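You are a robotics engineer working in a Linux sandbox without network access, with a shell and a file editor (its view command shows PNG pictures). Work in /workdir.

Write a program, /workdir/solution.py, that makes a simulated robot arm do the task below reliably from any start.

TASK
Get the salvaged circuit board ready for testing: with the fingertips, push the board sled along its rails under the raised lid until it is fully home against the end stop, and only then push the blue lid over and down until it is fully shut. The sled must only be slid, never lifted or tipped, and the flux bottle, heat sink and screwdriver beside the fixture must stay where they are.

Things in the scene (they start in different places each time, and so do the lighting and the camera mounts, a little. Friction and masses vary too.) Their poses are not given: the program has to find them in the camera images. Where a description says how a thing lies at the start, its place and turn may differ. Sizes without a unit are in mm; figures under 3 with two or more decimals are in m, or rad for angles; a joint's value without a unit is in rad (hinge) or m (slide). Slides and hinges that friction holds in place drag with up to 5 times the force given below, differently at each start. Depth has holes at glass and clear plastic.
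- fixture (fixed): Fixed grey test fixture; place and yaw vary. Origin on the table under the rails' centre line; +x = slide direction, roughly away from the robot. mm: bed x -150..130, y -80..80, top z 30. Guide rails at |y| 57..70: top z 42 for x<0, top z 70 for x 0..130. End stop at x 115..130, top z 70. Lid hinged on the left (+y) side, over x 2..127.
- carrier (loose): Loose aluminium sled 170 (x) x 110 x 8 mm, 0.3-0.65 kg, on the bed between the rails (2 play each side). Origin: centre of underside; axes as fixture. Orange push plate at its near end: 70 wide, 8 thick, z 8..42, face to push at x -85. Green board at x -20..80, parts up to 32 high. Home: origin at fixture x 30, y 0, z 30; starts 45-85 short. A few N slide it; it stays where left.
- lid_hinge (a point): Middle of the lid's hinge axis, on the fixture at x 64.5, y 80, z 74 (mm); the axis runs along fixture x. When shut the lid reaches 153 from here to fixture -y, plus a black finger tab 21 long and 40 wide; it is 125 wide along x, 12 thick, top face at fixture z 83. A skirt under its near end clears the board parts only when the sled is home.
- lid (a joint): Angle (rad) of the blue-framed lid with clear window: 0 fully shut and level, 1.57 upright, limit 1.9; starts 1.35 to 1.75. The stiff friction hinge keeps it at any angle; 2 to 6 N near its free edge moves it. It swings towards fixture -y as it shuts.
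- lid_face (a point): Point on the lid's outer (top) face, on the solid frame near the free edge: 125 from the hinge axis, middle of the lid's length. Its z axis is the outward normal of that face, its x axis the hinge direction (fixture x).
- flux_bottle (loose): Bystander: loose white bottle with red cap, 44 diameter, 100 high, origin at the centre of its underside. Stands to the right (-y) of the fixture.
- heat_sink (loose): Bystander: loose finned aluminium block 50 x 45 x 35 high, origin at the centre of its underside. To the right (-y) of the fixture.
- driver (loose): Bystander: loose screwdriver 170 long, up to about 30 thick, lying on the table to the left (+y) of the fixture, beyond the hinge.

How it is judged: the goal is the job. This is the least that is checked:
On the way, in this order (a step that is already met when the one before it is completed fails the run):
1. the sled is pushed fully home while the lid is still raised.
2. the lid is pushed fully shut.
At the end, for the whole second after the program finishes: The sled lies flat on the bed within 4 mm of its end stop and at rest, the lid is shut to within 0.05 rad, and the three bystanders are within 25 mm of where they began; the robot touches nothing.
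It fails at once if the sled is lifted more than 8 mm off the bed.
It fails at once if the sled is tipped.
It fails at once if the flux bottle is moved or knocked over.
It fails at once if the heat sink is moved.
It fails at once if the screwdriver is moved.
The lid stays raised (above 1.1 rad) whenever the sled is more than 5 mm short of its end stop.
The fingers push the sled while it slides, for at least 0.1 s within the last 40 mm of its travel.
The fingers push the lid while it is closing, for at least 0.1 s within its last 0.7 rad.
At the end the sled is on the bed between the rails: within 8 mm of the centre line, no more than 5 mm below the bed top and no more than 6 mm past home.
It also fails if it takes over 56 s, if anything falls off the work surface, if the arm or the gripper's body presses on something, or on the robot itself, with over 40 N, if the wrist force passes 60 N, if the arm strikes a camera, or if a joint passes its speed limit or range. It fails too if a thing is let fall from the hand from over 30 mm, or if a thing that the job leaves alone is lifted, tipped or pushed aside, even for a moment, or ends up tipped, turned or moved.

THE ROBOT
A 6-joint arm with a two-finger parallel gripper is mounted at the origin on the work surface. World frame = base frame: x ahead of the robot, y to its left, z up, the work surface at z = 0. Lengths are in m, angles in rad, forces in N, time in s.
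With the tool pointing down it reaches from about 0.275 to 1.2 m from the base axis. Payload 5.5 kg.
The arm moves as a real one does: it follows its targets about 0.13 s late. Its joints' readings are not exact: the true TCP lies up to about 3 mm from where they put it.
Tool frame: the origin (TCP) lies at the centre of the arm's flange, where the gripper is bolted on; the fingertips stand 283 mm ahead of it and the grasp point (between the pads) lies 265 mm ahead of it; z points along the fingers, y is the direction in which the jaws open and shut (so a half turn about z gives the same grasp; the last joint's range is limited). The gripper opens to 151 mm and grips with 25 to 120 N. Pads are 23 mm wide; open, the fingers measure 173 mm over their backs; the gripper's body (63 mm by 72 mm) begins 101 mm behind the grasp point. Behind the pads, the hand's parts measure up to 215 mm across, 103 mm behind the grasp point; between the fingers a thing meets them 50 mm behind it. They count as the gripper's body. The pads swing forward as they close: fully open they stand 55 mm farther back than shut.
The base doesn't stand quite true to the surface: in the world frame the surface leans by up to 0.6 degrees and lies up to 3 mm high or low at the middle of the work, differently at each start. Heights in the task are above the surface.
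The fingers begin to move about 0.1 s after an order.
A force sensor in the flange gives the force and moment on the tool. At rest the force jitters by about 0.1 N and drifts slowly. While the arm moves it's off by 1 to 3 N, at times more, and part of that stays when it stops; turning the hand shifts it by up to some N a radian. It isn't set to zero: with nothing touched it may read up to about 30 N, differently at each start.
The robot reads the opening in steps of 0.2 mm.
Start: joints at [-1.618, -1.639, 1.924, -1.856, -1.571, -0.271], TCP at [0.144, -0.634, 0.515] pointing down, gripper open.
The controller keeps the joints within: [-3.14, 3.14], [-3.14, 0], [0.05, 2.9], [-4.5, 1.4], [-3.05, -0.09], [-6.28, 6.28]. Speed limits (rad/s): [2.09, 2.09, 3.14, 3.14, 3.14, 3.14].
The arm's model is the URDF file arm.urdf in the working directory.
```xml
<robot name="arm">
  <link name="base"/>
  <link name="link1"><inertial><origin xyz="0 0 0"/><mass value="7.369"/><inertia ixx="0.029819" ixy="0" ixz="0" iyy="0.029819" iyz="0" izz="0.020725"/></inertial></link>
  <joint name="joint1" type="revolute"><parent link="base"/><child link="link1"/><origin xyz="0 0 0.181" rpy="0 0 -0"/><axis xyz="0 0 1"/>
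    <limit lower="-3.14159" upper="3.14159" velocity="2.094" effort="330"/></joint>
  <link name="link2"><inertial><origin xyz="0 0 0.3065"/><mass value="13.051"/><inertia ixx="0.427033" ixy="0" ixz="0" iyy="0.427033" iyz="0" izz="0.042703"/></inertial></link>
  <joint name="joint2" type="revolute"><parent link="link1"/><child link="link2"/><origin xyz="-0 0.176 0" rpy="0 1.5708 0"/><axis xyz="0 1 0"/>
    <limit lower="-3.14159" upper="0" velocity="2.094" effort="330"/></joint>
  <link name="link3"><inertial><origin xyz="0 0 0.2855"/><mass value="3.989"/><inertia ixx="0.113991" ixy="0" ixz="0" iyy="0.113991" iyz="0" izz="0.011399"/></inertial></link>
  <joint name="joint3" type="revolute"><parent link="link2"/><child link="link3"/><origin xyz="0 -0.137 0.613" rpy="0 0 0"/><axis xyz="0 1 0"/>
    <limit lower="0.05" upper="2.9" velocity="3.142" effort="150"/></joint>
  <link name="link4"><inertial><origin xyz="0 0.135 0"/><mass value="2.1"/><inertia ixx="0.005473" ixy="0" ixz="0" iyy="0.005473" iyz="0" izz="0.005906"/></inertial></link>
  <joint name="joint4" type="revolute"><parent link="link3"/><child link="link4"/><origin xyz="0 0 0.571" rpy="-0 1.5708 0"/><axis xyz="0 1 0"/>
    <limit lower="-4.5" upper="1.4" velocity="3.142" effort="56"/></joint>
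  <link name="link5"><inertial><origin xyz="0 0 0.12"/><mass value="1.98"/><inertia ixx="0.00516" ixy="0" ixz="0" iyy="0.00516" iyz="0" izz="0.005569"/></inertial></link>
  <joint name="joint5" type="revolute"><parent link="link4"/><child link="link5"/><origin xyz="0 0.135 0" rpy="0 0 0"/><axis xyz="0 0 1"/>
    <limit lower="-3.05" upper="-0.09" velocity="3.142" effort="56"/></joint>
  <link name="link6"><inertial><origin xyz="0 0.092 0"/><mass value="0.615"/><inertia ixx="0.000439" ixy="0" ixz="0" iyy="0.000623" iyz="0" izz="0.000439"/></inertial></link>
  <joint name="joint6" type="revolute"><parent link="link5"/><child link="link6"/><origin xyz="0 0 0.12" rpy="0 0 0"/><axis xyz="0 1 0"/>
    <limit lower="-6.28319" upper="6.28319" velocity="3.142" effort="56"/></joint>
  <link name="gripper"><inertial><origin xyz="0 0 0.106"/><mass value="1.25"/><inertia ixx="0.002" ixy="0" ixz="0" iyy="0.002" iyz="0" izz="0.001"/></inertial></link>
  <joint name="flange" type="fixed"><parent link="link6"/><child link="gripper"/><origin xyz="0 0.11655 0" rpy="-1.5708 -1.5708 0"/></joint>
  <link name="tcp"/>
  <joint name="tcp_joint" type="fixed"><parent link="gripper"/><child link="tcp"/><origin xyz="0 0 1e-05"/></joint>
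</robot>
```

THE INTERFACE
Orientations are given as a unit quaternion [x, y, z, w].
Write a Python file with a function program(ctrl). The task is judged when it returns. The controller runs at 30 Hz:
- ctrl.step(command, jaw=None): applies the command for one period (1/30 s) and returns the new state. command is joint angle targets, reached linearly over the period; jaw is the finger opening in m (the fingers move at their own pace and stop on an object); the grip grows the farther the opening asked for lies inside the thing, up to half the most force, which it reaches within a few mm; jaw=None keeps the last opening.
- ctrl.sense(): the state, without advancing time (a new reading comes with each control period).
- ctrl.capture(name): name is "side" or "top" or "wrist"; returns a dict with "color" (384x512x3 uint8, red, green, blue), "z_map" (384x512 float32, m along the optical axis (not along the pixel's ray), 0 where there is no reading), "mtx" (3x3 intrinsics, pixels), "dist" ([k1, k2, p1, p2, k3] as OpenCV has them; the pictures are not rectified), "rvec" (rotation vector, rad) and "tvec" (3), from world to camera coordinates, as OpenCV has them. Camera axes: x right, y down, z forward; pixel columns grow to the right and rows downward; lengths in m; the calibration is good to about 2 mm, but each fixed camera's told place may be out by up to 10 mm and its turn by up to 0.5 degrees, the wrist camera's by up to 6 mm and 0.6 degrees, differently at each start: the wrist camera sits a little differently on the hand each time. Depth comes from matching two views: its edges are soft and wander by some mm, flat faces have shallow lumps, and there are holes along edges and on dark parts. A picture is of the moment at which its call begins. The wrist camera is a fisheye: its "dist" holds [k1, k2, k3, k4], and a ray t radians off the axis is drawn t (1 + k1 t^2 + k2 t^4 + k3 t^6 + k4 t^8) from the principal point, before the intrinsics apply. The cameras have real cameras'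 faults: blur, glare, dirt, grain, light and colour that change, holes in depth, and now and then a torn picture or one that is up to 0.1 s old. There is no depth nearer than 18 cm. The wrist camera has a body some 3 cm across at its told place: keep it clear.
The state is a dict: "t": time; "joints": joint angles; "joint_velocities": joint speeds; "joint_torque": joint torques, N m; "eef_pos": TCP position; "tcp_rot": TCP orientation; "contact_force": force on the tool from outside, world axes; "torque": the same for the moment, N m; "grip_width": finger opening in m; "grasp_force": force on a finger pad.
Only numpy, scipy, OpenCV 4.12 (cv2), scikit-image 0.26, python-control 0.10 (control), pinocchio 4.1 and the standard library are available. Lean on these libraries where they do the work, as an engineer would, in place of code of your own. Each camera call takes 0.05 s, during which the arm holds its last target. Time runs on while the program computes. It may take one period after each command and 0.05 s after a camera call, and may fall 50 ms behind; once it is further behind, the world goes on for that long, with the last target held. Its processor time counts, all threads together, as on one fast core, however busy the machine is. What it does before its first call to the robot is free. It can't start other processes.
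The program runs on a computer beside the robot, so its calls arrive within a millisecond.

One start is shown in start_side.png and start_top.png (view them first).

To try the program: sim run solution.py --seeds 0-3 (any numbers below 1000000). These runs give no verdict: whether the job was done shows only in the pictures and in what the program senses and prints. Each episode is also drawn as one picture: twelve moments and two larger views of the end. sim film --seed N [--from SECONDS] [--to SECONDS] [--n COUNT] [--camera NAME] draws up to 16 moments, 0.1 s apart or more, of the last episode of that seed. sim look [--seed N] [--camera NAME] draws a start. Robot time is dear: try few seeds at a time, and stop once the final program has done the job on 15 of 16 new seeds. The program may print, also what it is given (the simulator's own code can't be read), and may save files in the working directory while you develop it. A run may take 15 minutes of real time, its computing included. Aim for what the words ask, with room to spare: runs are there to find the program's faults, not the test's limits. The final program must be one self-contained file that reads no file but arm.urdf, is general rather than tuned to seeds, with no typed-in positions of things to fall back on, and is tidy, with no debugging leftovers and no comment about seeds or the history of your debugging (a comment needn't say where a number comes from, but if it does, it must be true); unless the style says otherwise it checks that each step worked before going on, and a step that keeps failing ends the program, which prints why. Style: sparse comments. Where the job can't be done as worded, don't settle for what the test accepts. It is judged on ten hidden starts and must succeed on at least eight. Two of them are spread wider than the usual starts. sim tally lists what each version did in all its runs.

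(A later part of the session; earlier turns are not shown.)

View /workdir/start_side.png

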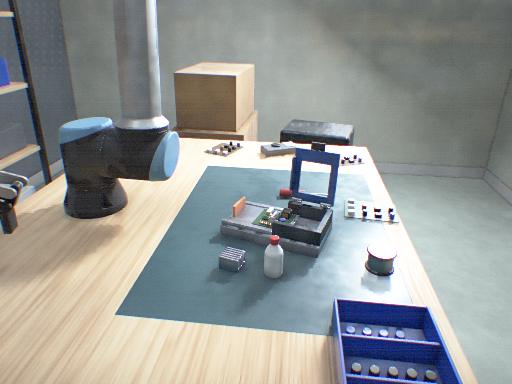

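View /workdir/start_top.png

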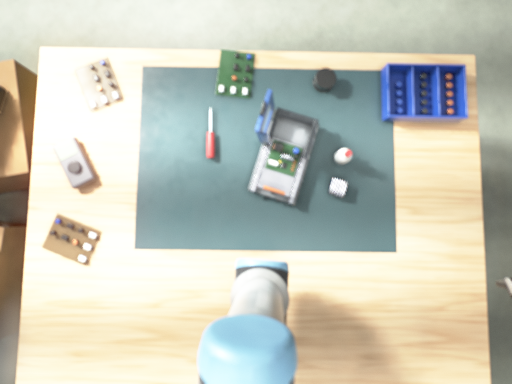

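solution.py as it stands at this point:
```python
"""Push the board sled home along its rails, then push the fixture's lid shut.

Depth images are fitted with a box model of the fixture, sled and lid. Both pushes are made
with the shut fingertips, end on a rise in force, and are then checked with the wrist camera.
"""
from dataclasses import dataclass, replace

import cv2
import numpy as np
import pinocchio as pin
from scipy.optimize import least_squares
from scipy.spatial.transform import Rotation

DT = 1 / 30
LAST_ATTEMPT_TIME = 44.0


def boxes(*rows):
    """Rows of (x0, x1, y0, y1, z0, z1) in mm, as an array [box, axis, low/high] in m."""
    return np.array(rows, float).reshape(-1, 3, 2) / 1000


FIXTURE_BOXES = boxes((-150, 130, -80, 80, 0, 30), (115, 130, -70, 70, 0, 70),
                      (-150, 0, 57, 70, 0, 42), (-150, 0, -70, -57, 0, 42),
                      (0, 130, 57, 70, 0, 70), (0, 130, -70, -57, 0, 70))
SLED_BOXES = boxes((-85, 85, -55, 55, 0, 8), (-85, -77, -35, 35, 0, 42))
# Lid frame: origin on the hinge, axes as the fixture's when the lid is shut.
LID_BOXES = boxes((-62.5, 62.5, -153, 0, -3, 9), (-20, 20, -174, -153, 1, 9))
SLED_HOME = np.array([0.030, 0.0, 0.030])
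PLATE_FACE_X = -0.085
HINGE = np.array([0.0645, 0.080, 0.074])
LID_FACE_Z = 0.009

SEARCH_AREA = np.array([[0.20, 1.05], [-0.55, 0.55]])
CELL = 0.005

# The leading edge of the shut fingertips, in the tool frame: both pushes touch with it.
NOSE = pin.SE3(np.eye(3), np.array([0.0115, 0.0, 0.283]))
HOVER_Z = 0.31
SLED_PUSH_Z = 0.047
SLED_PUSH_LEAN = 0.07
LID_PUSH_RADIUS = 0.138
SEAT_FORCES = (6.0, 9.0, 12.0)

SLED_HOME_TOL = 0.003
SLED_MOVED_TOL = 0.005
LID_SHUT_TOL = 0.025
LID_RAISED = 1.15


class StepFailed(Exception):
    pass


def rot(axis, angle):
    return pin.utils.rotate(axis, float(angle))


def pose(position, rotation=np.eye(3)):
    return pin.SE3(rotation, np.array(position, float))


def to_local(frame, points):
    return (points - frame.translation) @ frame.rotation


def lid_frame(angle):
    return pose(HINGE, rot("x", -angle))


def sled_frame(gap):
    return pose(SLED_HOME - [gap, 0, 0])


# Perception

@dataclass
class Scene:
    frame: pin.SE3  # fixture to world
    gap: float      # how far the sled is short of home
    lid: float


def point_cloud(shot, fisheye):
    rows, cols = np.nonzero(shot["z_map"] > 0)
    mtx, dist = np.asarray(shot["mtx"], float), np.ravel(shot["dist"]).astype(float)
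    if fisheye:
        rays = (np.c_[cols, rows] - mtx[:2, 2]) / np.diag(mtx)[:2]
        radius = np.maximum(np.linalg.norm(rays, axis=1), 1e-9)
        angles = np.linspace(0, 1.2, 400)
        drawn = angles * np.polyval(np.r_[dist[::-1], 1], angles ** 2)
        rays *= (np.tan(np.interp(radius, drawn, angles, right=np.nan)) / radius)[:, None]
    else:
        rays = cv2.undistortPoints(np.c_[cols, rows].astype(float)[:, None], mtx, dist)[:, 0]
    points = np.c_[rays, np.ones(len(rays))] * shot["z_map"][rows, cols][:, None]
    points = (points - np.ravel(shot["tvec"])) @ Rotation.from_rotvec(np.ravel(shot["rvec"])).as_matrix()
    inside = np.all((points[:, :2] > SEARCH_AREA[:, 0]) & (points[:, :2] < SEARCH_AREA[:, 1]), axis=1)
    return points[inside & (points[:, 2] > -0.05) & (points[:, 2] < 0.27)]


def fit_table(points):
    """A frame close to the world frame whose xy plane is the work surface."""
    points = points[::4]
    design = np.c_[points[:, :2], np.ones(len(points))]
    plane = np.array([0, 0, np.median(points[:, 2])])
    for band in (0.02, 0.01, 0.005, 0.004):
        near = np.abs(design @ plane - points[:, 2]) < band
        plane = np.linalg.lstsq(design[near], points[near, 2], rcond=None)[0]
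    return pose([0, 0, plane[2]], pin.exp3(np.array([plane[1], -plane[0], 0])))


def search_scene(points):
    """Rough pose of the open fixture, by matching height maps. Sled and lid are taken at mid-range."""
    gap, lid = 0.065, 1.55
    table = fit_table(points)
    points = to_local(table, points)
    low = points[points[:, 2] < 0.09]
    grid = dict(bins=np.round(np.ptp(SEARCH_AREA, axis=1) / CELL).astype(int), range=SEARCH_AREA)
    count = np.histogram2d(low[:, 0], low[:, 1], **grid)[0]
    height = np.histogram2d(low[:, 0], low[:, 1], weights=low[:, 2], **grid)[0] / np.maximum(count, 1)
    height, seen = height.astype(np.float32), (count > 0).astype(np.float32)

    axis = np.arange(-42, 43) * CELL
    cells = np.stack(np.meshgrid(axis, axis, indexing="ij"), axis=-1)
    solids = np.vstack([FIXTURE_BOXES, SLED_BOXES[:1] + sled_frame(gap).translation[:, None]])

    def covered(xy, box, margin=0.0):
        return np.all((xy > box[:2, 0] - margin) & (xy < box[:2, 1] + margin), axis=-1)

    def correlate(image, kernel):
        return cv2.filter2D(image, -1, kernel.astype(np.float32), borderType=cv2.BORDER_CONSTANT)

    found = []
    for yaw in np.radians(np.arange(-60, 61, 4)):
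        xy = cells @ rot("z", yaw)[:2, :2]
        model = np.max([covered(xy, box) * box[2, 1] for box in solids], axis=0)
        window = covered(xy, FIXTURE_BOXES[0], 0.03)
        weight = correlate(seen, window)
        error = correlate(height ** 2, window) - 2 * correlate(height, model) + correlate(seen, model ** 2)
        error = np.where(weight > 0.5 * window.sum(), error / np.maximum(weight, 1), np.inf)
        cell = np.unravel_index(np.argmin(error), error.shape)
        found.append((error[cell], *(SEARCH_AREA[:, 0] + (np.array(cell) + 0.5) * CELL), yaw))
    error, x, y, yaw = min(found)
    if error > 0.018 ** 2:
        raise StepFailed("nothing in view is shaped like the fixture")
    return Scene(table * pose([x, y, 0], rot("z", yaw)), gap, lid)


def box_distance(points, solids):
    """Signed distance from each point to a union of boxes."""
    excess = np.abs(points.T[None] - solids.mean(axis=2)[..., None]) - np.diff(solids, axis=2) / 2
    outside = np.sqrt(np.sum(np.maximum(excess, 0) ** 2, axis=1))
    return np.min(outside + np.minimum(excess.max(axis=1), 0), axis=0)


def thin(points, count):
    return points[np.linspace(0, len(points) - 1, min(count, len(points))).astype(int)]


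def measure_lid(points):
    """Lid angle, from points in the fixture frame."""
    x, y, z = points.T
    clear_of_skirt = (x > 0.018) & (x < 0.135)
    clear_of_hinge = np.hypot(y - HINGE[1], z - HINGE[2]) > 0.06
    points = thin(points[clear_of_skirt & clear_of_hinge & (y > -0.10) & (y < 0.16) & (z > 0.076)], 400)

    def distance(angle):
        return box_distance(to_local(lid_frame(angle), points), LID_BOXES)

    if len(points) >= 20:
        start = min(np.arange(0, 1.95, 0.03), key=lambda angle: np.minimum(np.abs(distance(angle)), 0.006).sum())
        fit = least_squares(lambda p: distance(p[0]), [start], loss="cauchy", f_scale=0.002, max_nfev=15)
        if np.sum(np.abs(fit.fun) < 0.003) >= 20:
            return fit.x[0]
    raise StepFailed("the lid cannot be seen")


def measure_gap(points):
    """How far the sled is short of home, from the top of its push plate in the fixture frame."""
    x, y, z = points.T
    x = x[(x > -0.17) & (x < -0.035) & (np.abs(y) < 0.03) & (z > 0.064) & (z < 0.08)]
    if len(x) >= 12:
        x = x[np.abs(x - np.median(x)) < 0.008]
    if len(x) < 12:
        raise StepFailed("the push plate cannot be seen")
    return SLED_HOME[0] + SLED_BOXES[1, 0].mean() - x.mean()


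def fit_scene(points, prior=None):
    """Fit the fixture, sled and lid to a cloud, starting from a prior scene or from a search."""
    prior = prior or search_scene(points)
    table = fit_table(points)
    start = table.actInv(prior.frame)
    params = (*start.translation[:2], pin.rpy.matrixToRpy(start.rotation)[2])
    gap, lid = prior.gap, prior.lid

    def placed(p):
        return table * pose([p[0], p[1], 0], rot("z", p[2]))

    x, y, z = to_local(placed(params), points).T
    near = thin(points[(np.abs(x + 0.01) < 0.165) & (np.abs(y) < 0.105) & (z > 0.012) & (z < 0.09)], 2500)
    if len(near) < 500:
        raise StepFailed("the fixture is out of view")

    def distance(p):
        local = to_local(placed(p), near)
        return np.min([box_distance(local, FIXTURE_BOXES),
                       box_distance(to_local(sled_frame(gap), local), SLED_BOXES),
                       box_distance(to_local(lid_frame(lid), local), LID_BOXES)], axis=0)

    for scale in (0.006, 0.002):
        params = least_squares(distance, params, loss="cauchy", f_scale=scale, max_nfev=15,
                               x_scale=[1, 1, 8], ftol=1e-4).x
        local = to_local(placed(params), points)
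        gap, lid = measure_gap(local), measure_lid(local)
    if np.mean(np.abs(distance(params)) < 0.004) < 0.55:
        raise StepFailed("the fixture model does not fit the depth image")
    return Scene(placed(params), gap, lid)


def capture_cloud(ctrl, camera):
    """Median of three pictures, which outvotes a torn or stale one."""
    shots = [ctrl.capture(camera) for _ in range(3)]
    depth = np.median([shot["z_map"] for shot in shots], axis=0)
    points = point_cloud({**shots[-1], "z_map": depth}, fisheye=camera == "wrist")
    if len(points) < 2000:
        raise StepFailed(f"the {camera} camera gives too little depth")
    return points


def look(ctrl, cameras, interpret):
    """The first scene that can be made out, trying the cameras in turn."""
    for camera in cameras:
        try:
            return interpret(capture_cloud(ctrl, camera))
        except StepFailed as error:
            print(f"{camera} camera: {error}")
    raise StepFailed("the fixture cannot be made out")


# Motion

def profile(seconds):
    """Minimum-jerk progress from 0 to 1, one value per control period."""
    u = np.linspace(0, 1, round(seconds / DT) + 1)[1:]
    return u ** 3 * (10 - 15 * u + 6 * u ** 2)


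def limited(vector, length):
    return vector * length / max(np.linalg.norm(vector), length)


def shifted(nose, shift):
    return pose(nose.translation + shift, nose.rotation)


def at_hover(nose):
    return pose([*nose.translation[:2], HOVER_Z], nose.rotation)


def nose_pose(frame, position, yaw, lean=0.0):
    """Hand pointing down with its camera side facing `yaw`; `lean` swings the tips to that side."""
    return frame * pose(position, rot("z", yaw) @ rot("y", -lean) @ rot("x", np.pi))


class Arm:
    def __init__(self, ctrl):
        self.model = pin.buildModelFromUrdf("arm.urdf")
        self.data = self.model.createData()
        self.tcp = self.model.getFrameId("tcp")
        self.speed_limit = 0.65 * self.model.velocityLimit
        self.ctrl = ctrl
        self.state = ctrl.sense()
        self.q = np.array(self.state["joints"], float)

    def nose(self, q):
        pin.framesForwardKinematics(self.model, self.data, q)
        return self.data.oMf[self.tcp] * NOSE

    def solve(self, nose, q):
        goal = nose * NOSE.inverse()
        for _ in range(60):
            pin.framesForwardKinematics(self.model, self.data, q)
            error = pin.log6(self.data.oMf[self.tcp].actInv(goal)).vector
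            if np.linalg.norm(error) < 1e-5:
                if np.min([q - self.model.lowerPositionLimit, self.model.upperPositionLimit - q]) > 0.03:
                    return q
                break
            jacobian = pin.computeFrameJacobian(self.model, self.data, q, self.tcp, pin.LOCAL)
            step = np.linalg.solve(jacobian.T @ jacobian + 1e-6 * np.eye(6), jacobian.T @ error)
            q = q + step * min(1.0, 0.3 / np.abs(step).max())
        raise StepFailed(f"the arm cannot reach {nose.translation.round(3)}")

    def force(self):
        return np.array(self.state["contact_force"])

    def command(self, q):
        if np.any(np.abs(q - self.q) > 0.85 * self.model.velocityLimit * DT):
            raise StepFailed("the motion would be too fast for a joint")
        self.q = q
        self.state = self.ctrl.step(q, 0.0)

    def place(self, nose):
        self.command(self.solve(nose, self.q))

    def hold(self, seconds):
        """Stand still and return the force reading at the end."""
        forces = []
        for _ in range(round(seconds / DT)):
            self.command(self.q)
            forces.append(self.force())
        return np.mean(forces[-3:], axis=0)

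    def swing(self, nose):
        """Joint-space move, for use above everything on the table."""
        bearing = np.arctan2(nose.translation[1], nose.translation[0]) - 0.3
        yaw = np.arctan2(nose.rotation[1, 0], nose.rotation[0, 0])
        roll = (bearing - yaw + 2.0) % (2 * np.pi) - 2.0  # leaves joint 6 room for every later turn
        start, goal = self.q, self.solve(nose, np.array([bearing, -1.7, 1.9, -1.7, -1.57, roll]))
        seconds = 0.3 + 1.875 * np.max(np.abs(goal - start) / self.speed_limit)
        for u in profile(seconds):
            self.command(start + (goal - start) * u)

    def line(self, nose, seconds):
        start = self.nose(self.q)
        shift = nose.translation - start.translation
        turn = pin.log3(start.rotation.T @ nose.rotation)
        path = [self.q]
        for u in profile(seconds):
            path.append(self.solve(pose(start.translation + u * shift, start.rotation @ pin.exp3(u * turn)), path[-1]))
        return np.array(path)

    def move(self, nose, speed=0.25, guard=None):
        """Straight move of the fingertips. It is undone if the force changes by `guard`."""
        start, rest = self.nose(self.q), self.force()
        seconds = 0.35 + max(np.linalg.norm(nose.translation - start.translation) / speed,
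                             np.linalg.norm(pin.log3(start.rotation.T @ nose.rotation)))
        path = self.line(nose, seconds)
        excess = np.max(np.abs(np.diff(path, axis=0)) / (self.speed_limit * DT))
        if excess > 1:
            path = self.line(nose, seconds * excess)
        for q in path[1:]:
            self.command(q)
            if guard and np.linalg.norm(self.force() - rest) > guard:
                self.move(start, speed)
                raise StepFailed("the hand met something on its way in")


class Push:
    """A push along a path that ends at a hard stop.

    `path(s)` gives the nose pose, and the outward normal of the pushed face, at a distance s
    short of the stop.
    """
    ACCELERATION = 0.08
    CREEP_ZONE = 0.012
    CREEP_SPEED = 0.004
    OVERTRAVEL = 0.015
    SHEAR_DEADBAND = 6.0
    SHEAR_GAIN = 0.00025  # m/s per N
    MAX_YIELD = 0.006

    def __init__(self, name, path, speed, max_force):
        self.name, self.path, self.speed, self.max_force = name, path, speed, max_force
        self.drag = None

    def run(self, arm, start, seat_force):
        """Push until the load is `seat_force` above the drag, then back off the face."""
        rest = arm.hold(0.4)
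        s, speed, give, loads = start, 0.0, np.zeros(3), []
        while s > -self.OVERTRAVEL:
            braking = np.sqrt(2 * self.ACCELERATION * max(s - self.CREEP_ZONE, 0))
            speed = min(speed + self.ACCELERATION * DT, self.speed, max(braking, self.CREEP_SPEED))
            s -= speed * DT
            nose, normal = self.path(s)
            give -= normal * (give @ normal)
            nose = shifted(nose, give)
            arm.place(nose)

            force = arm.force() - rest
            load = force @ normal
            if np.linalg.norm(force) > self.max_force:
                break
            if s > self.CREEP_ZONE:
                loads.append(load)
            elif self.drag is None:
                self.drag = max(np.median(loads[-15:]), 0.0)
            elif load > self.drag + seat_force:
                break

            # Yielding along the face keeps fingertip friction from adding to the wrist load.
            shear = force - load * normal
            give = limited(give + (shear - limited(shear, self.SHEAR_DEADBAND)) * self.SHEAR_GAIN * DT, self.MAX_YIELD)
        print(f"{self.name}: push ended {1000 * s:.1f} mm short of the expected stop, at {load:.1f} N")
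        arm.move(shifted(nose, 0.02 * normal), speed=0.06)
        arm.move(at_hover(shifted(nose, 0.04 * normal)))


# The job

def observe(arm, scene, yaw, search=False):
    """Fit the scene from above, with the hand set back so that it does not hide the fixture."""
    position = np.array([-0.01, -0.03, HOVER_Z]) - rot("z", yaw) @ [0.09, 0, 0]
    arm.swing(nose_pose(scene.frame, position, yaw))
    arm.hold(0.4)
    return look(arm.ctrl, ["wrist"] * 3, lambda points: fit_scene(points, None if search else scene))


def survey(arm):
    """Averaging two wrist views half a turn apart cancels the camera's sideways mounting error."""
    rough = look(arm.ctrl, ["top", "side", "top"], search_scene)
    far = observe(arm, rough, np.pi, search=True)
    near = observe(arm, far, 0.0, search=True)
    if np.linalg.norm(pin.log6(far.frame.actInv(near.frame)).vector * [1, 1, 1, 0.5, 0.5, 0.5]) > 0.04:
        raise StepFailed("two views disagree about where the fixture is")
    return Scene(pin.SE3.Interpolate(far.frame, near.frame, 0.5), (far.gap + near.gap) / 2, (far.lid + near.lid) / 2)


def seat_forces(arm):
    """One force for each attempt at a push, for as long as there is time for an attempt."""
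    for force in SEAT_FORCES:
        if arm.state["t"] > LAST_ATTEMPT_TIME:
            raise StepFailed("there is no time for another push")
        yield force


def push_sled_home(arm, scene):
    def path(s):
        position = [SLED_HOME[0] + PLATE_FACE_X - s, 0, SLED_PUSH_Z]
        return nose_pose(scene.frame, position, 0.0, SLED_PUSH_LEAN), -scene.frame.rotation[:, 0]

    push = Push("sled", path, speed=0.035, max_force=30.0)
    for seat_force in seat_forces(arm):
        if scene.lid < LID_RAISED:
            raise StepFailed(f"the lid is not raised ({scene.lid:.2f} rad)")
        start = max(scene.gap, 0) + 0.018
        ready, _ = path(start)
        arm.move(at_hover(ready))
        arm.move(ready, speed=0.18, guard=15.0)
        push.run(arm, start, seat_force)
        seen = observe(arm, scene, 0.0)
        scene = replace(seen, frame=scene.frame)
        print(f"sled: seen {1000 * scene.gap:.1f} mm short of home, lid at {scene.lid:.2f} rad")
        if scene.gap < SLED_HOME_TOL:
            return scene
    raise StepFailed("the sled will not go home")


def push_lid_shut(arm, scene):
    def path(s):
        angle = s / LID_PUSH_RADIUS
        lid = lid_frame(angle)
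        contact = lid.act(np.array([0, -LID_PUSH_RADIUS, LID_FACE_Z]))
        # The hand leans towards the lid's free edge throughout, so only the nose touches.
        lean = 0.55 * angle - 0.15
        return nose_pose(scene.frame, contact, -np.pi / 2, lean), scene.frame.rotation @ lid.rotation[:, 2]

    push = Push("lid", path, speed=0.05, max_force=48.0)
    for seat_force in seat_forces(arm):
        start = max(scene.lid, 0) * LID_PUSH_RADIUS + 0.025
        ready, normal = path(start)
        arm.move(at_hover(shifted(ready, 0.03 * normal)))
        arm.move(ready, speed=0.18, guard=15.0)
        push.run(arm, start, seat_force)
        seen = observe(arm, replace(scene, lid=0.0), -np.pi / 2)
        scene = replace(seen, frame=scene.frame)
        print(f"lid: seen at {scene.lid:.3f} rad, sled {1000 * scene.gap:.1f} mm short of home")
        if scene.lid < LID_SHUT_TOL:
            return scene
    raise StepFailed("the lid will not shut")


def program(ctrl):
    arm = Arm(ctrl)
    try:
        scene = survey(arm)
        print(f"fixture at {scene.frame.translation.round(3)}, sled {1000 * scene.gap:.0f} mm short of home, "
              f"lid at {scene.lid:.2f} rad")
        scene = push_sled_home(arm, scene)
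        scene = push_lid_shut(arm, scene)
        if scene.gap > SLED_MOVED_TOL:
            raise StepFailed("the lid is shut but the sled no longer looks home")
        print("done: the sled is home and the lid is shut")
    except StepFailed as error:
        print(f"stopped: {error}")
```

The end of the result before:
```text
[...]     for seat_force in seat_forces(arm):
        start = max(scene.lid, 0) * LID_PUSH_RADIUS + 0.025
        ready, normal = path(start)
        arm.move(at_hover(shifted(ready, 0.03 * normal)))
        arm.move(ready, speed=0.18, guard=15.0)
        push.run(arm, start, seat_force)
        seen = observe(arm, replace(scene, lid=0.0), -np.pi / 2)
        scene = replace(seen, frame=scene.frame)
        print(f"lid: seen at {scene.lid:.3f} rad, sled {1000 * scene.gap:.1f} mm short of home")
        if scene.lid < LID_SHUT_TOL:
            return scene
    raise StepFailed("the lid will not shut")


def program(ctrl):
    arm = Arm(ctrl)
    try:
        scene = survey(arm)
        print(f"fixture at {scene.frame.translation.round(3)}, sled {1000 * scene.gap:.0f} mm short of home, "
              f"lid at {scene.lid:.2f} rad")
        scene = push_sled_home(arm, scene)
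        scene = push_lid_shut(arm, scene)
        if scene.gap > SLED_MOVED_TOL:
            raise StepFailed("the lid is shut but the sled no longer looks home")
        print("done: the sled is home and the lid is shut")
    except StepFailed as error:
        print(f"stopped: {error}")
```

```bash
cd /workdir; python3 - <<'E'
s=open('solution.py').read()
s=s.replace('f"the {camera} camera gives too little depth"','"too few depth readings"')
s=s.replace('''            give = limited(give + (shear - limited(shear, self.SHEAR_DEADBAND)) * self.SHEAR_GAIN * DT, self.MAX_YIELD)
''','''            excess = shear - limited(shear, self.SHEAR_DEADBAND)
            give = limited(give + excess * self.SHEAR_GAIN * DT, self.MAX_YIELD)
''')
open('solution.py','w').write(s)
E
sim run solution.py --seeds 100-107
```

```text
seed 100: ran (36.03 s, 1.18 s of it while the program computed)
  peaks (forces smoothed over 0.04 s; joint_speed as a share of its limit): {'wrist_N': 15.5, 'joint_speed': 0.64}
  printed:
    fixture at [ 0.574 -0.048  0.001], sled 46 mm short of home, lid at 1.62 rad
    sled: push ended 2.6 mm short of the expected stop, at 8.6 N
    sled: seen -0.8 mm short of home, lid at 1.62 rad
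    lid: push ended -3.6 mm short of the expected stop, at 7.0 N
    lid: seen at -0.006 rad, sled -0.5 mm short of home
    done: the sled is home and the lid is shut
seed 101: ran (37.28 s, 1.27 s of it while the program computed)
  peaks (forces smoothed over 0.04 s; joint_speed as a share of its limit): {'wrist_N': 16.96, 'joint_speed': 0.64}
  printed:
    fixture at [ 0.594  0.052 -0.001], sled 73 mm short of home, lid at 1.74 rad
    sled: push ended 1.5 mm short of the expected stop, at 6.6 N
    sled: seen 0.2 mm short of home, lid at 1.74 rad
    lid: push ended -2.2 mm short of the expected stop, at 17.1 N
    lid: seen at -0.003 rad, sled -0.1 mm short of home
    done: the sled is home and the lid is shut
seed 102: ran (34.87 s, 0.92 s of it while the program computed)
  peaks (forces smoothed over 0.04 s; joint_speed as a share of its limit): {'wrist_N': 16.56, 'joint_speed': 0.64}
  printed:
    fixture at [ 0.621 -0.005 -0.007], sled 58 mm short of home, lid at 1.75 rad
    sled: push ended 2.0 mm short of the expected stop, at 7.9 N
    sled: seen -0.0 mm short of home, lid at 1.75 rad
    lid: push ended 4.2 mm short of the expected stop, at 11.7 N
    lid: seen at -0.004 rad, sled 0.9 mm short of home
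    done: the sled is home and the lid is shut
seed 103: ran (36.0 s, 1.08 s of it while the program computed)
  peaks (forces smoothed over 0.04 s; joint_speed as a share of its limit): {'wrist_N': 15.08, 'joint_speed': 0.65}
  printed:
    fixture at [ 0.5   -0.107 -0.002], sled 51 mm short of home, lid at 1.63 rad
    sled: push ended 2.2 mm short of the expected stop, at 7.5 N
    sled: seen -0.2 mm short of home, lid at 1.63 rad
    lid: push ended -1.5 mm short of the expected stop, at 8.8 N
    lid: seen at -0.005 rad, sled -0.0 mm short of home
    done: the sled is home and the lid is shut
seed 104: ran (36.72 s, 1.07 s of it while the program computed)
  peaks (forces smoothed over 0.04 s; joint_speed as a share of its limit): {'wrist_N': 16.58, 'joint_speed': 0.65}
  printed:
    fixture at [0.587 0.048 0.   ], sled 70 mm short of home, lid at 1.61 rad
    sled: push ended 1.5 mm short of the expected stop, at 8.5 N
    sled: seen -0.5 mm short of home, lid at 1.61 rad
    lid: push ended -2.8 mm short of the expected stop, at 10.8 N
    lid: seen at -0.004 rad, sled -0.6 mm short of home
    done: the sled is home and the lid is shut
seed 105: ran (36.38 s, 1.06 s of it while the program computed)
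  peaks (forces smoothed over 0.04 s; joint_speed as a share of its limit): {'wrist_N': 15.68, 'joint_speed': 0.64}
  printed:
    fixture at [ 0.55  -0.021  0.003], sled 68 mm short of home, lid at 1.59 rad
    sled: push ended 1.5 mm short of the expected stop, at 7.5 N
    sled: seen 0.7 mm short of home, lid at 1.59 rad
    lid: push ended -2.1 mm short of the expected stop, at 18.3 N
    lid: seen at -0.005 rad, sled 0.4 mm short of home
    done: the sled is home and the lid is shut
seed 106: ran (36.24 s, 1.26 s of it while the program computed)
  peaks (forces smoothed over 0.04 s; joint_speed as a share of its limit): {'wrist_N': 15.3, 'joint_speed': 0.65}
  printed:
    fixture at [ 0.503 -0.236  0.002], sled 47 mm short of home, lid at 1.48 rad
    sled: push ended 2.4 mm short of the expected stop, at 7.8 N
    sled: seen -0.8 mm short of home, lid at 1.48 rad
    lid: push ended -5.8 mm short of the expected stop, at 16.1 N
    lid: seen at -0.007 rad, sled -0.3 mm short of home
    done: the sled is home and the lid is shut
seed 107: ran (35.18 s, 1.12 s of it while the program computed)
  peaks (forces smoothed over 0.04 s; joint_speed as a share of its limit): {'wrist_N': 16.55, 'joint_speed': 0.64}
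  printed:
    fixture at [ 0.492 -0.092 -0.003], sled 64 mm short of home, lid at 1.42 rad
    sled: push ended 1.0 mm short of the expected stop, at 8.3 N
    sled: seen -0.0 mm short of home, lid at 1.42 rad
    lid: push ended 1.5 mm short of the expected stop, at 8.3 N
    lid: seen at -0.004 rad, sled 1.1 mm short of home
    done: the sled is home and the lid is shut
seed 100 drawn, picture: /workdir/pics/film_16_100.png
seed 101 drawn, picture: /workdir/pics/film_16_101.png
seed 102 drawn, picture: /workdir/pics/film_16_102.png
seed 103 drawn, picture: /workdir/pics/film_16_103.png
seed 104 drawn, picture: /workdir/pics/film_16_104.png
seed 105 drawn, picture: /workdir/pics/film_16_105.png
seed 106 drawn, picture: /workdir/pics/film_16_106.png
seed 107 drawn, picture: /workdir/pics/film_16_107.png
8 run
```

```bash
cd /workdir; sim run solution.py --seeds 108-115; sim tally; python3 - <<'E'
import cv2,glob,numpy as np
for k,lo in enumerate((100,108)):
    t=[]
    for s in range(lo,lo+8):
        im=cv2.imread(glob.glob(f'pics/film_*_{s}.png')[0])
        a=im[70:190,80:260];b=im[520:640,980:1160]
        ab=cv2.resize(np.vstack([a,b]),(360,480),interpolation=cv2.INTER_CUBIC)
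        w=cv2.resize(im[770:950,210:410],(533,480),interpolation=cv2.INTER_CUBIC)
        x=np.hstack([ab,w]);cv2.putText(x,str(s),(5,25),0,.8,(0,255,255),2);t.append(x)
    cv2.imwrite(f'dev/end{k}.png',np.vstack([np.hstack(t[i:i+2]) for i in range(0,8,2)]))
E
```

View /workdir/dev/end0.png

View /workdir/dev/end1.png

```text
seed 108: ran (35.77 s, 1.28 s of it while the program computed)
  peaks (forces smoothed over 0.04 s; joint_speed as a share of its limit): {'wrist_N': 17.21, 'joint_speed': 0.64}
  printed:
    fixture at [ 0.565  0.047 -0.   ], sled 74 mm short of home, lid at 1.53 rad
    sled: push ended 1.2 mm short of the expected stop, at 8.0 N
    sled: seen 0.2 mm short of home, lid at 1.52 rad
    lid: push ended 1.6 mm short of the expected stop, at 13.8 N
    lid: seen at -0.004 rad, sled -1.5 mm short of home
    done: the sled is home and the lid is shut
seed 109: ran (35.7 s, 1.08 s of it while the program computed)
  peaks (forces smoothed over 0.04 s; joint_speed as a share of its limit): {'wrist_N': 13.83, 'joint_speed': 0.64}
  printed:
    fixture at [ 0.539 -0.054  0.003], sled 61 mm short of home, lid at 1.57 rad
    sled: push ended 2.2 mm short of the expected stop, at 7.7 N
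    sled: seen -0.9 mm short of home, lid at 1.57 rad
    lid: push ended -1.1 mm short of the expected stop, at 10.5 N
    lid: seen at -0.002 rad, sled -0.3 mm short of home
    done: the sled is home and the lid is shut
seed 110: ran (36.61 s, 1.06 s of it while the program computed)
  peaks (forces smoothed over 0.04 s; joint_speed as a share of its limit): {'wrist_N': 19.09, 'joint_speed': 0.64}
  printed:
    fixture at [ 0.572 -0.005  0.005], sled 75 mm short of home, lid at 1.38 rad
    sled: push ended 1.3 mm short of the expected stop, at 8.1 N
    sled: seen 0.9 mm short of home, lid at 1.38 rad
    lid: push ended -5.5 mm short of the expected stop, at 9.9 N
    lid: seen at -0.005 rad, sled -0.2 mm short of home
    done: the sled is home and the lid is shut
seed 111: ran (35.48 s, 1.12 s of it while the program computed)
  peaks (forces smoothed over 0.04 s; joint_speed as a share of its limit): {'wrist_N': 16.22, 'joint_speed': 0.64}
  printed:
    fixture at [ 0.468 -0.161  0.004], sled 56 mm short of home, lid at 1.45 rad
    sled: push ended 2.6 mm short of the expected stop, at 8.1 N
    sled: seen 0.4 mm short of home, lid at 1.44 rad
    lid: push ended -2.1 mm short of the expected stop, at 10.5 N
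    lid: seen at -0.003 rad, sled 0.3 mm short of home
    done: the sled is home and the lid is shut
seed 112: ran (36.56 s, 0.97 s of it while the program computed)
  peaks (forces smoothed over 0.04 s; joint_speed as a share of its limit): {'wrist_N': 18.02, 'joint_speed': 0.65}
  printed:
    fixture at [ 0.485 -0.09  -0.002], sled 81 mm short of home, lid at 1.47 rad
    sled: push ended 1.5 mm short of the expected stop, at 7.8 N
    sled: seen 0.9 mm short of home, lid at 1.47 rad
    lid: push ended -1.7 mm short of the expected stop, at 12.5 N
    lid: seen at -0.003 rad, sled 0.4 mm short of home
    done: the sled is home and the lid is shut
seed 113: ran (34.92 s, 0.9 s of it while the program computed)
  peaks (forces smoothed over 0.04 s; joint_speed as a share of its limit): {'wrist_N': 15.91, 'joint_speed': 0.64}
  printed:
    fixture at [ 0.486 -0.195  0.   ], sled 66 mm short of home, lid at 1.37 rad
    sled: push ended 1.3 mm short of the expected stop, at 8.4 N
    sled: seen 1.1 mm short of home, lid at 1.36 rad
    lid: push ended 0.4 mm short of the expected stop, at 12.9 N
    lid: seen at -0.001 rad, sled -0.8 mm short of home
    done: the sled is home and the lid is shut
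seed 114: ran (35.63 s, 0.91 s of it while the program computed)
  peaks (forces smoothed over 0.04 s; joint_speed as a share of its limit): {'wrist_N': 17.75, 'joint_speed': 0.64}
  printed:
    fixture at [ 0.523 -0.152 -0.003], sled 60 mm short of home, lid at 1.70 rad
    sled: push ended 1.4 mm short of the expected stop, at 7.5 N
    sled: seen -0.7 mm short of home, lid at 1.71 rad
    lid: push ended 1.4 mm short of the expected stop, at 11.0 N
    lid: seen at -0.004 rad, sled -0.4 mm short of home
    done: the sled is home and the lid is shut
seed 115: ran (34.53 s, 1.01 s of it while the program computed)
  peaks (forces smoothed over 0.04 s; joint_speed as a share of its limit): {'wrist_N': 17.3, 'joint_speed': 0.65}
  printed:
    fixture at [ 0.61  -0.134 -0.007], sled 84 mm short of home, lid at 1.43 rad
    sled: push ended 1.0 mm short of the expected stop, at 8.9 N
    sled: seen 0.2 mm short of home, lid at 1.43 rad
    lid: push ended 4.8 mm short of the expected stop, at 13.5 N
    lid: seen at -0.005 rad, sled 0.5 mm short of home
    done: the sled is home and the lid is shut
seed 108 drawn, picture: /workdir/pics/film_24_108.png
seed 109 drawn, picture: /workdir/pics/film_24_109.png
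seed 110 drawn, picture: /workdir/pics/film_24_110.png
seed 111 drawn, picture: /workdir/pics/film_24_111.png
seed 112 drawn, picture: /workdir/pics/film_24_112.png
seed 113 drawn, picture: /workdir/pics/film_24_113.png
seed 114 drawn, picture: /workdir/pics/film_24_114.png
seed 115 drawn, picture: /workdir/pics/film_24_115.png
8 run
version 1, dev/grab.py: 1 runs, on seeds 1; peak wrist force 1 N, highest fall 0 mm, largest shift of a thing to be left alone 0 mm
version 2, dev/run.py: 2 runs, on seeds 1-2; peak wrist force 24 N, highest fall 0 mm, largest shift of a thing to be left alone 0 mm
version 3, dev/run.py: 4 runs, on seeds 3-6; peak wrist force 16 N, highest fall 0 mm, largest shift of a thing to be left alone 0 mm
version 4, dev/fault.py: 1 runs, on seeds 7; peak wrist force 22 N, highest fall 0 mm, largest shift of a thing to be left alone 0 mm
version 5, solution.py as it stands: 16 runs, on seeds 100-115; peak wrist force 19 N, highest fall 0 mm, largest shift of a thing to be left alone 0 mm
```

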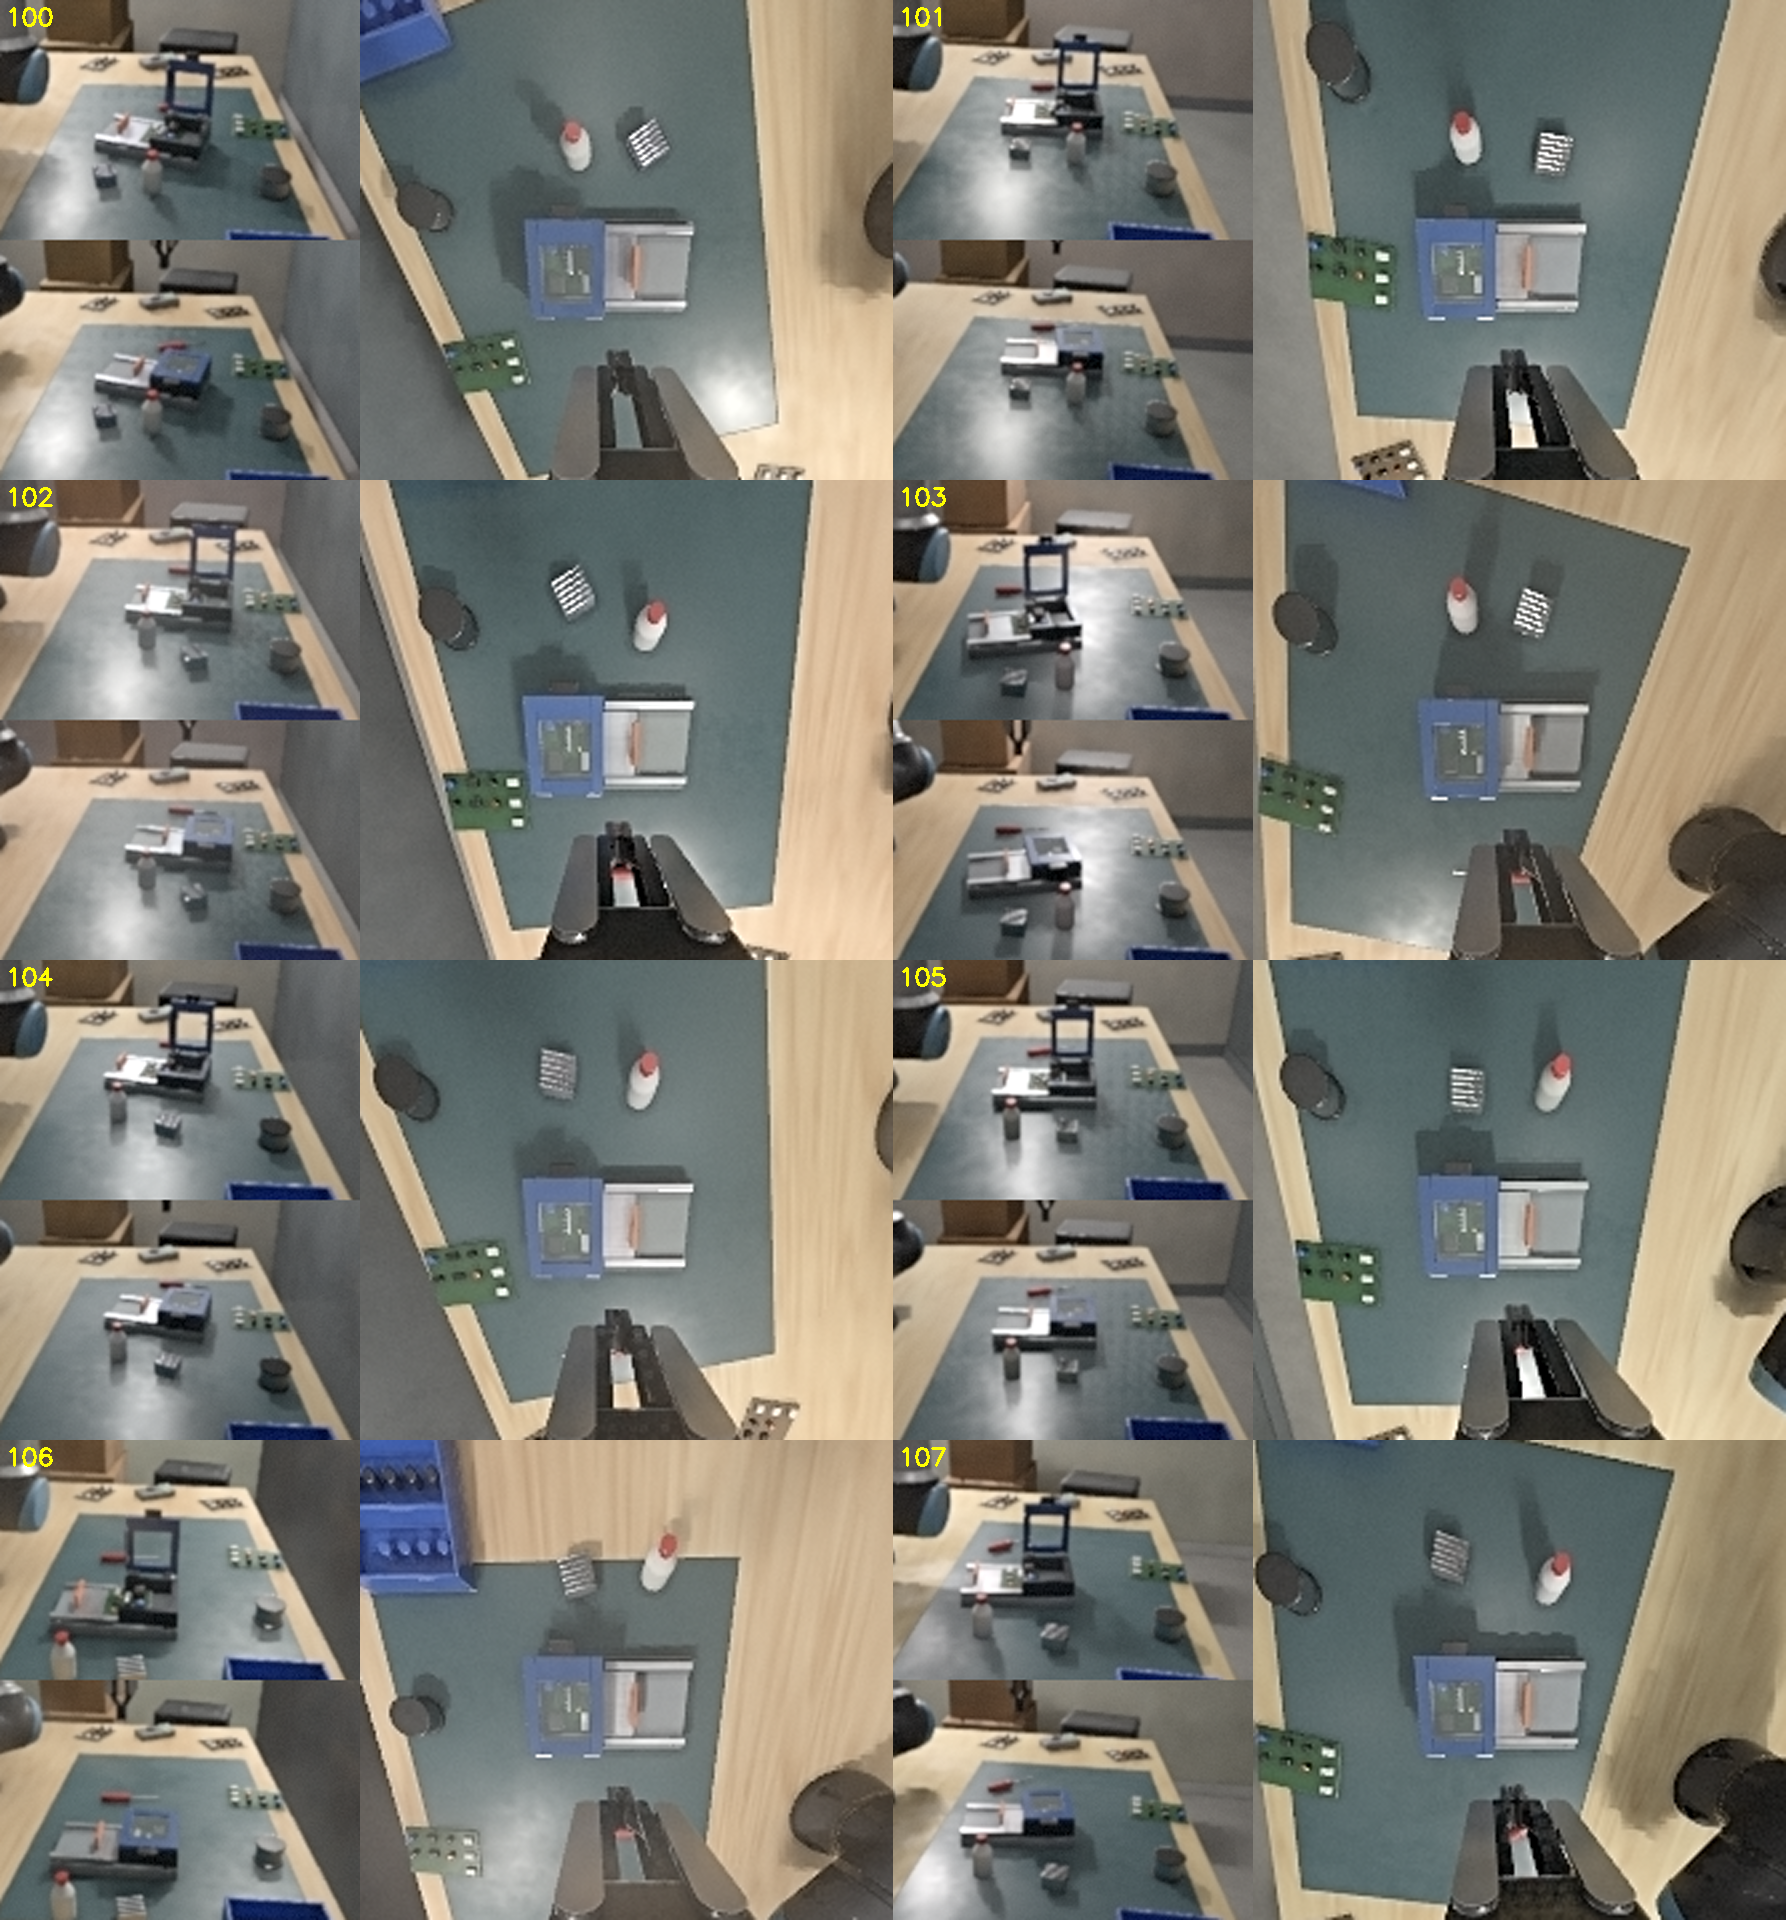

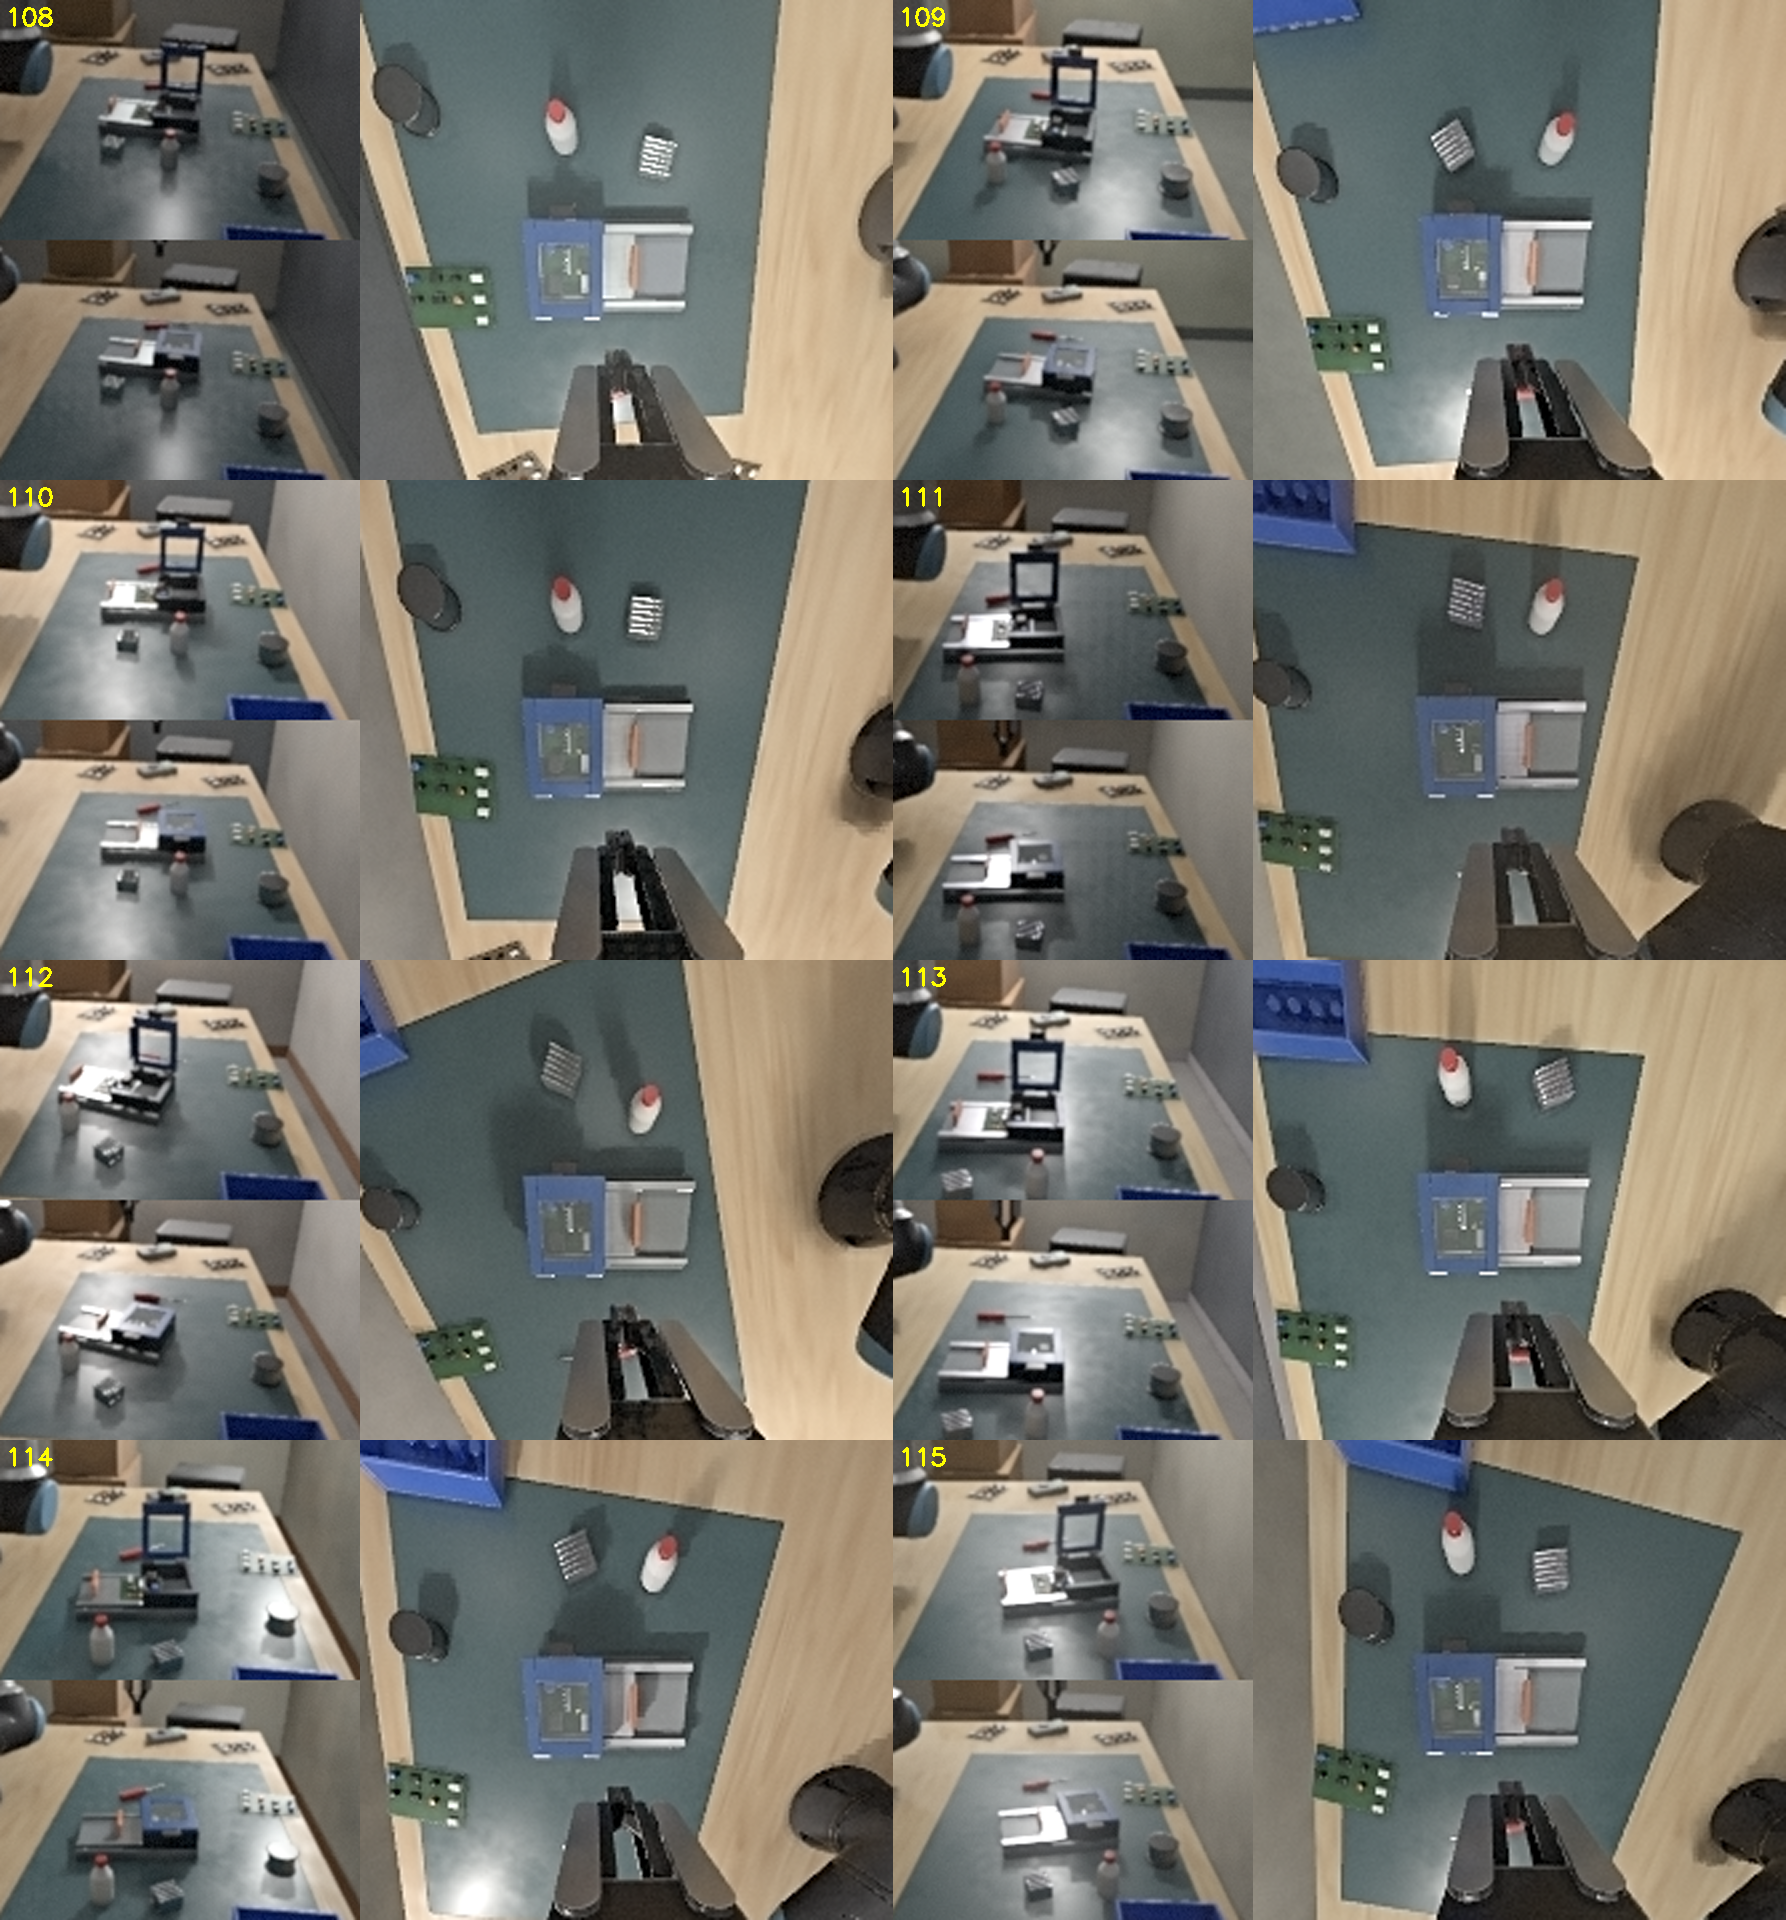

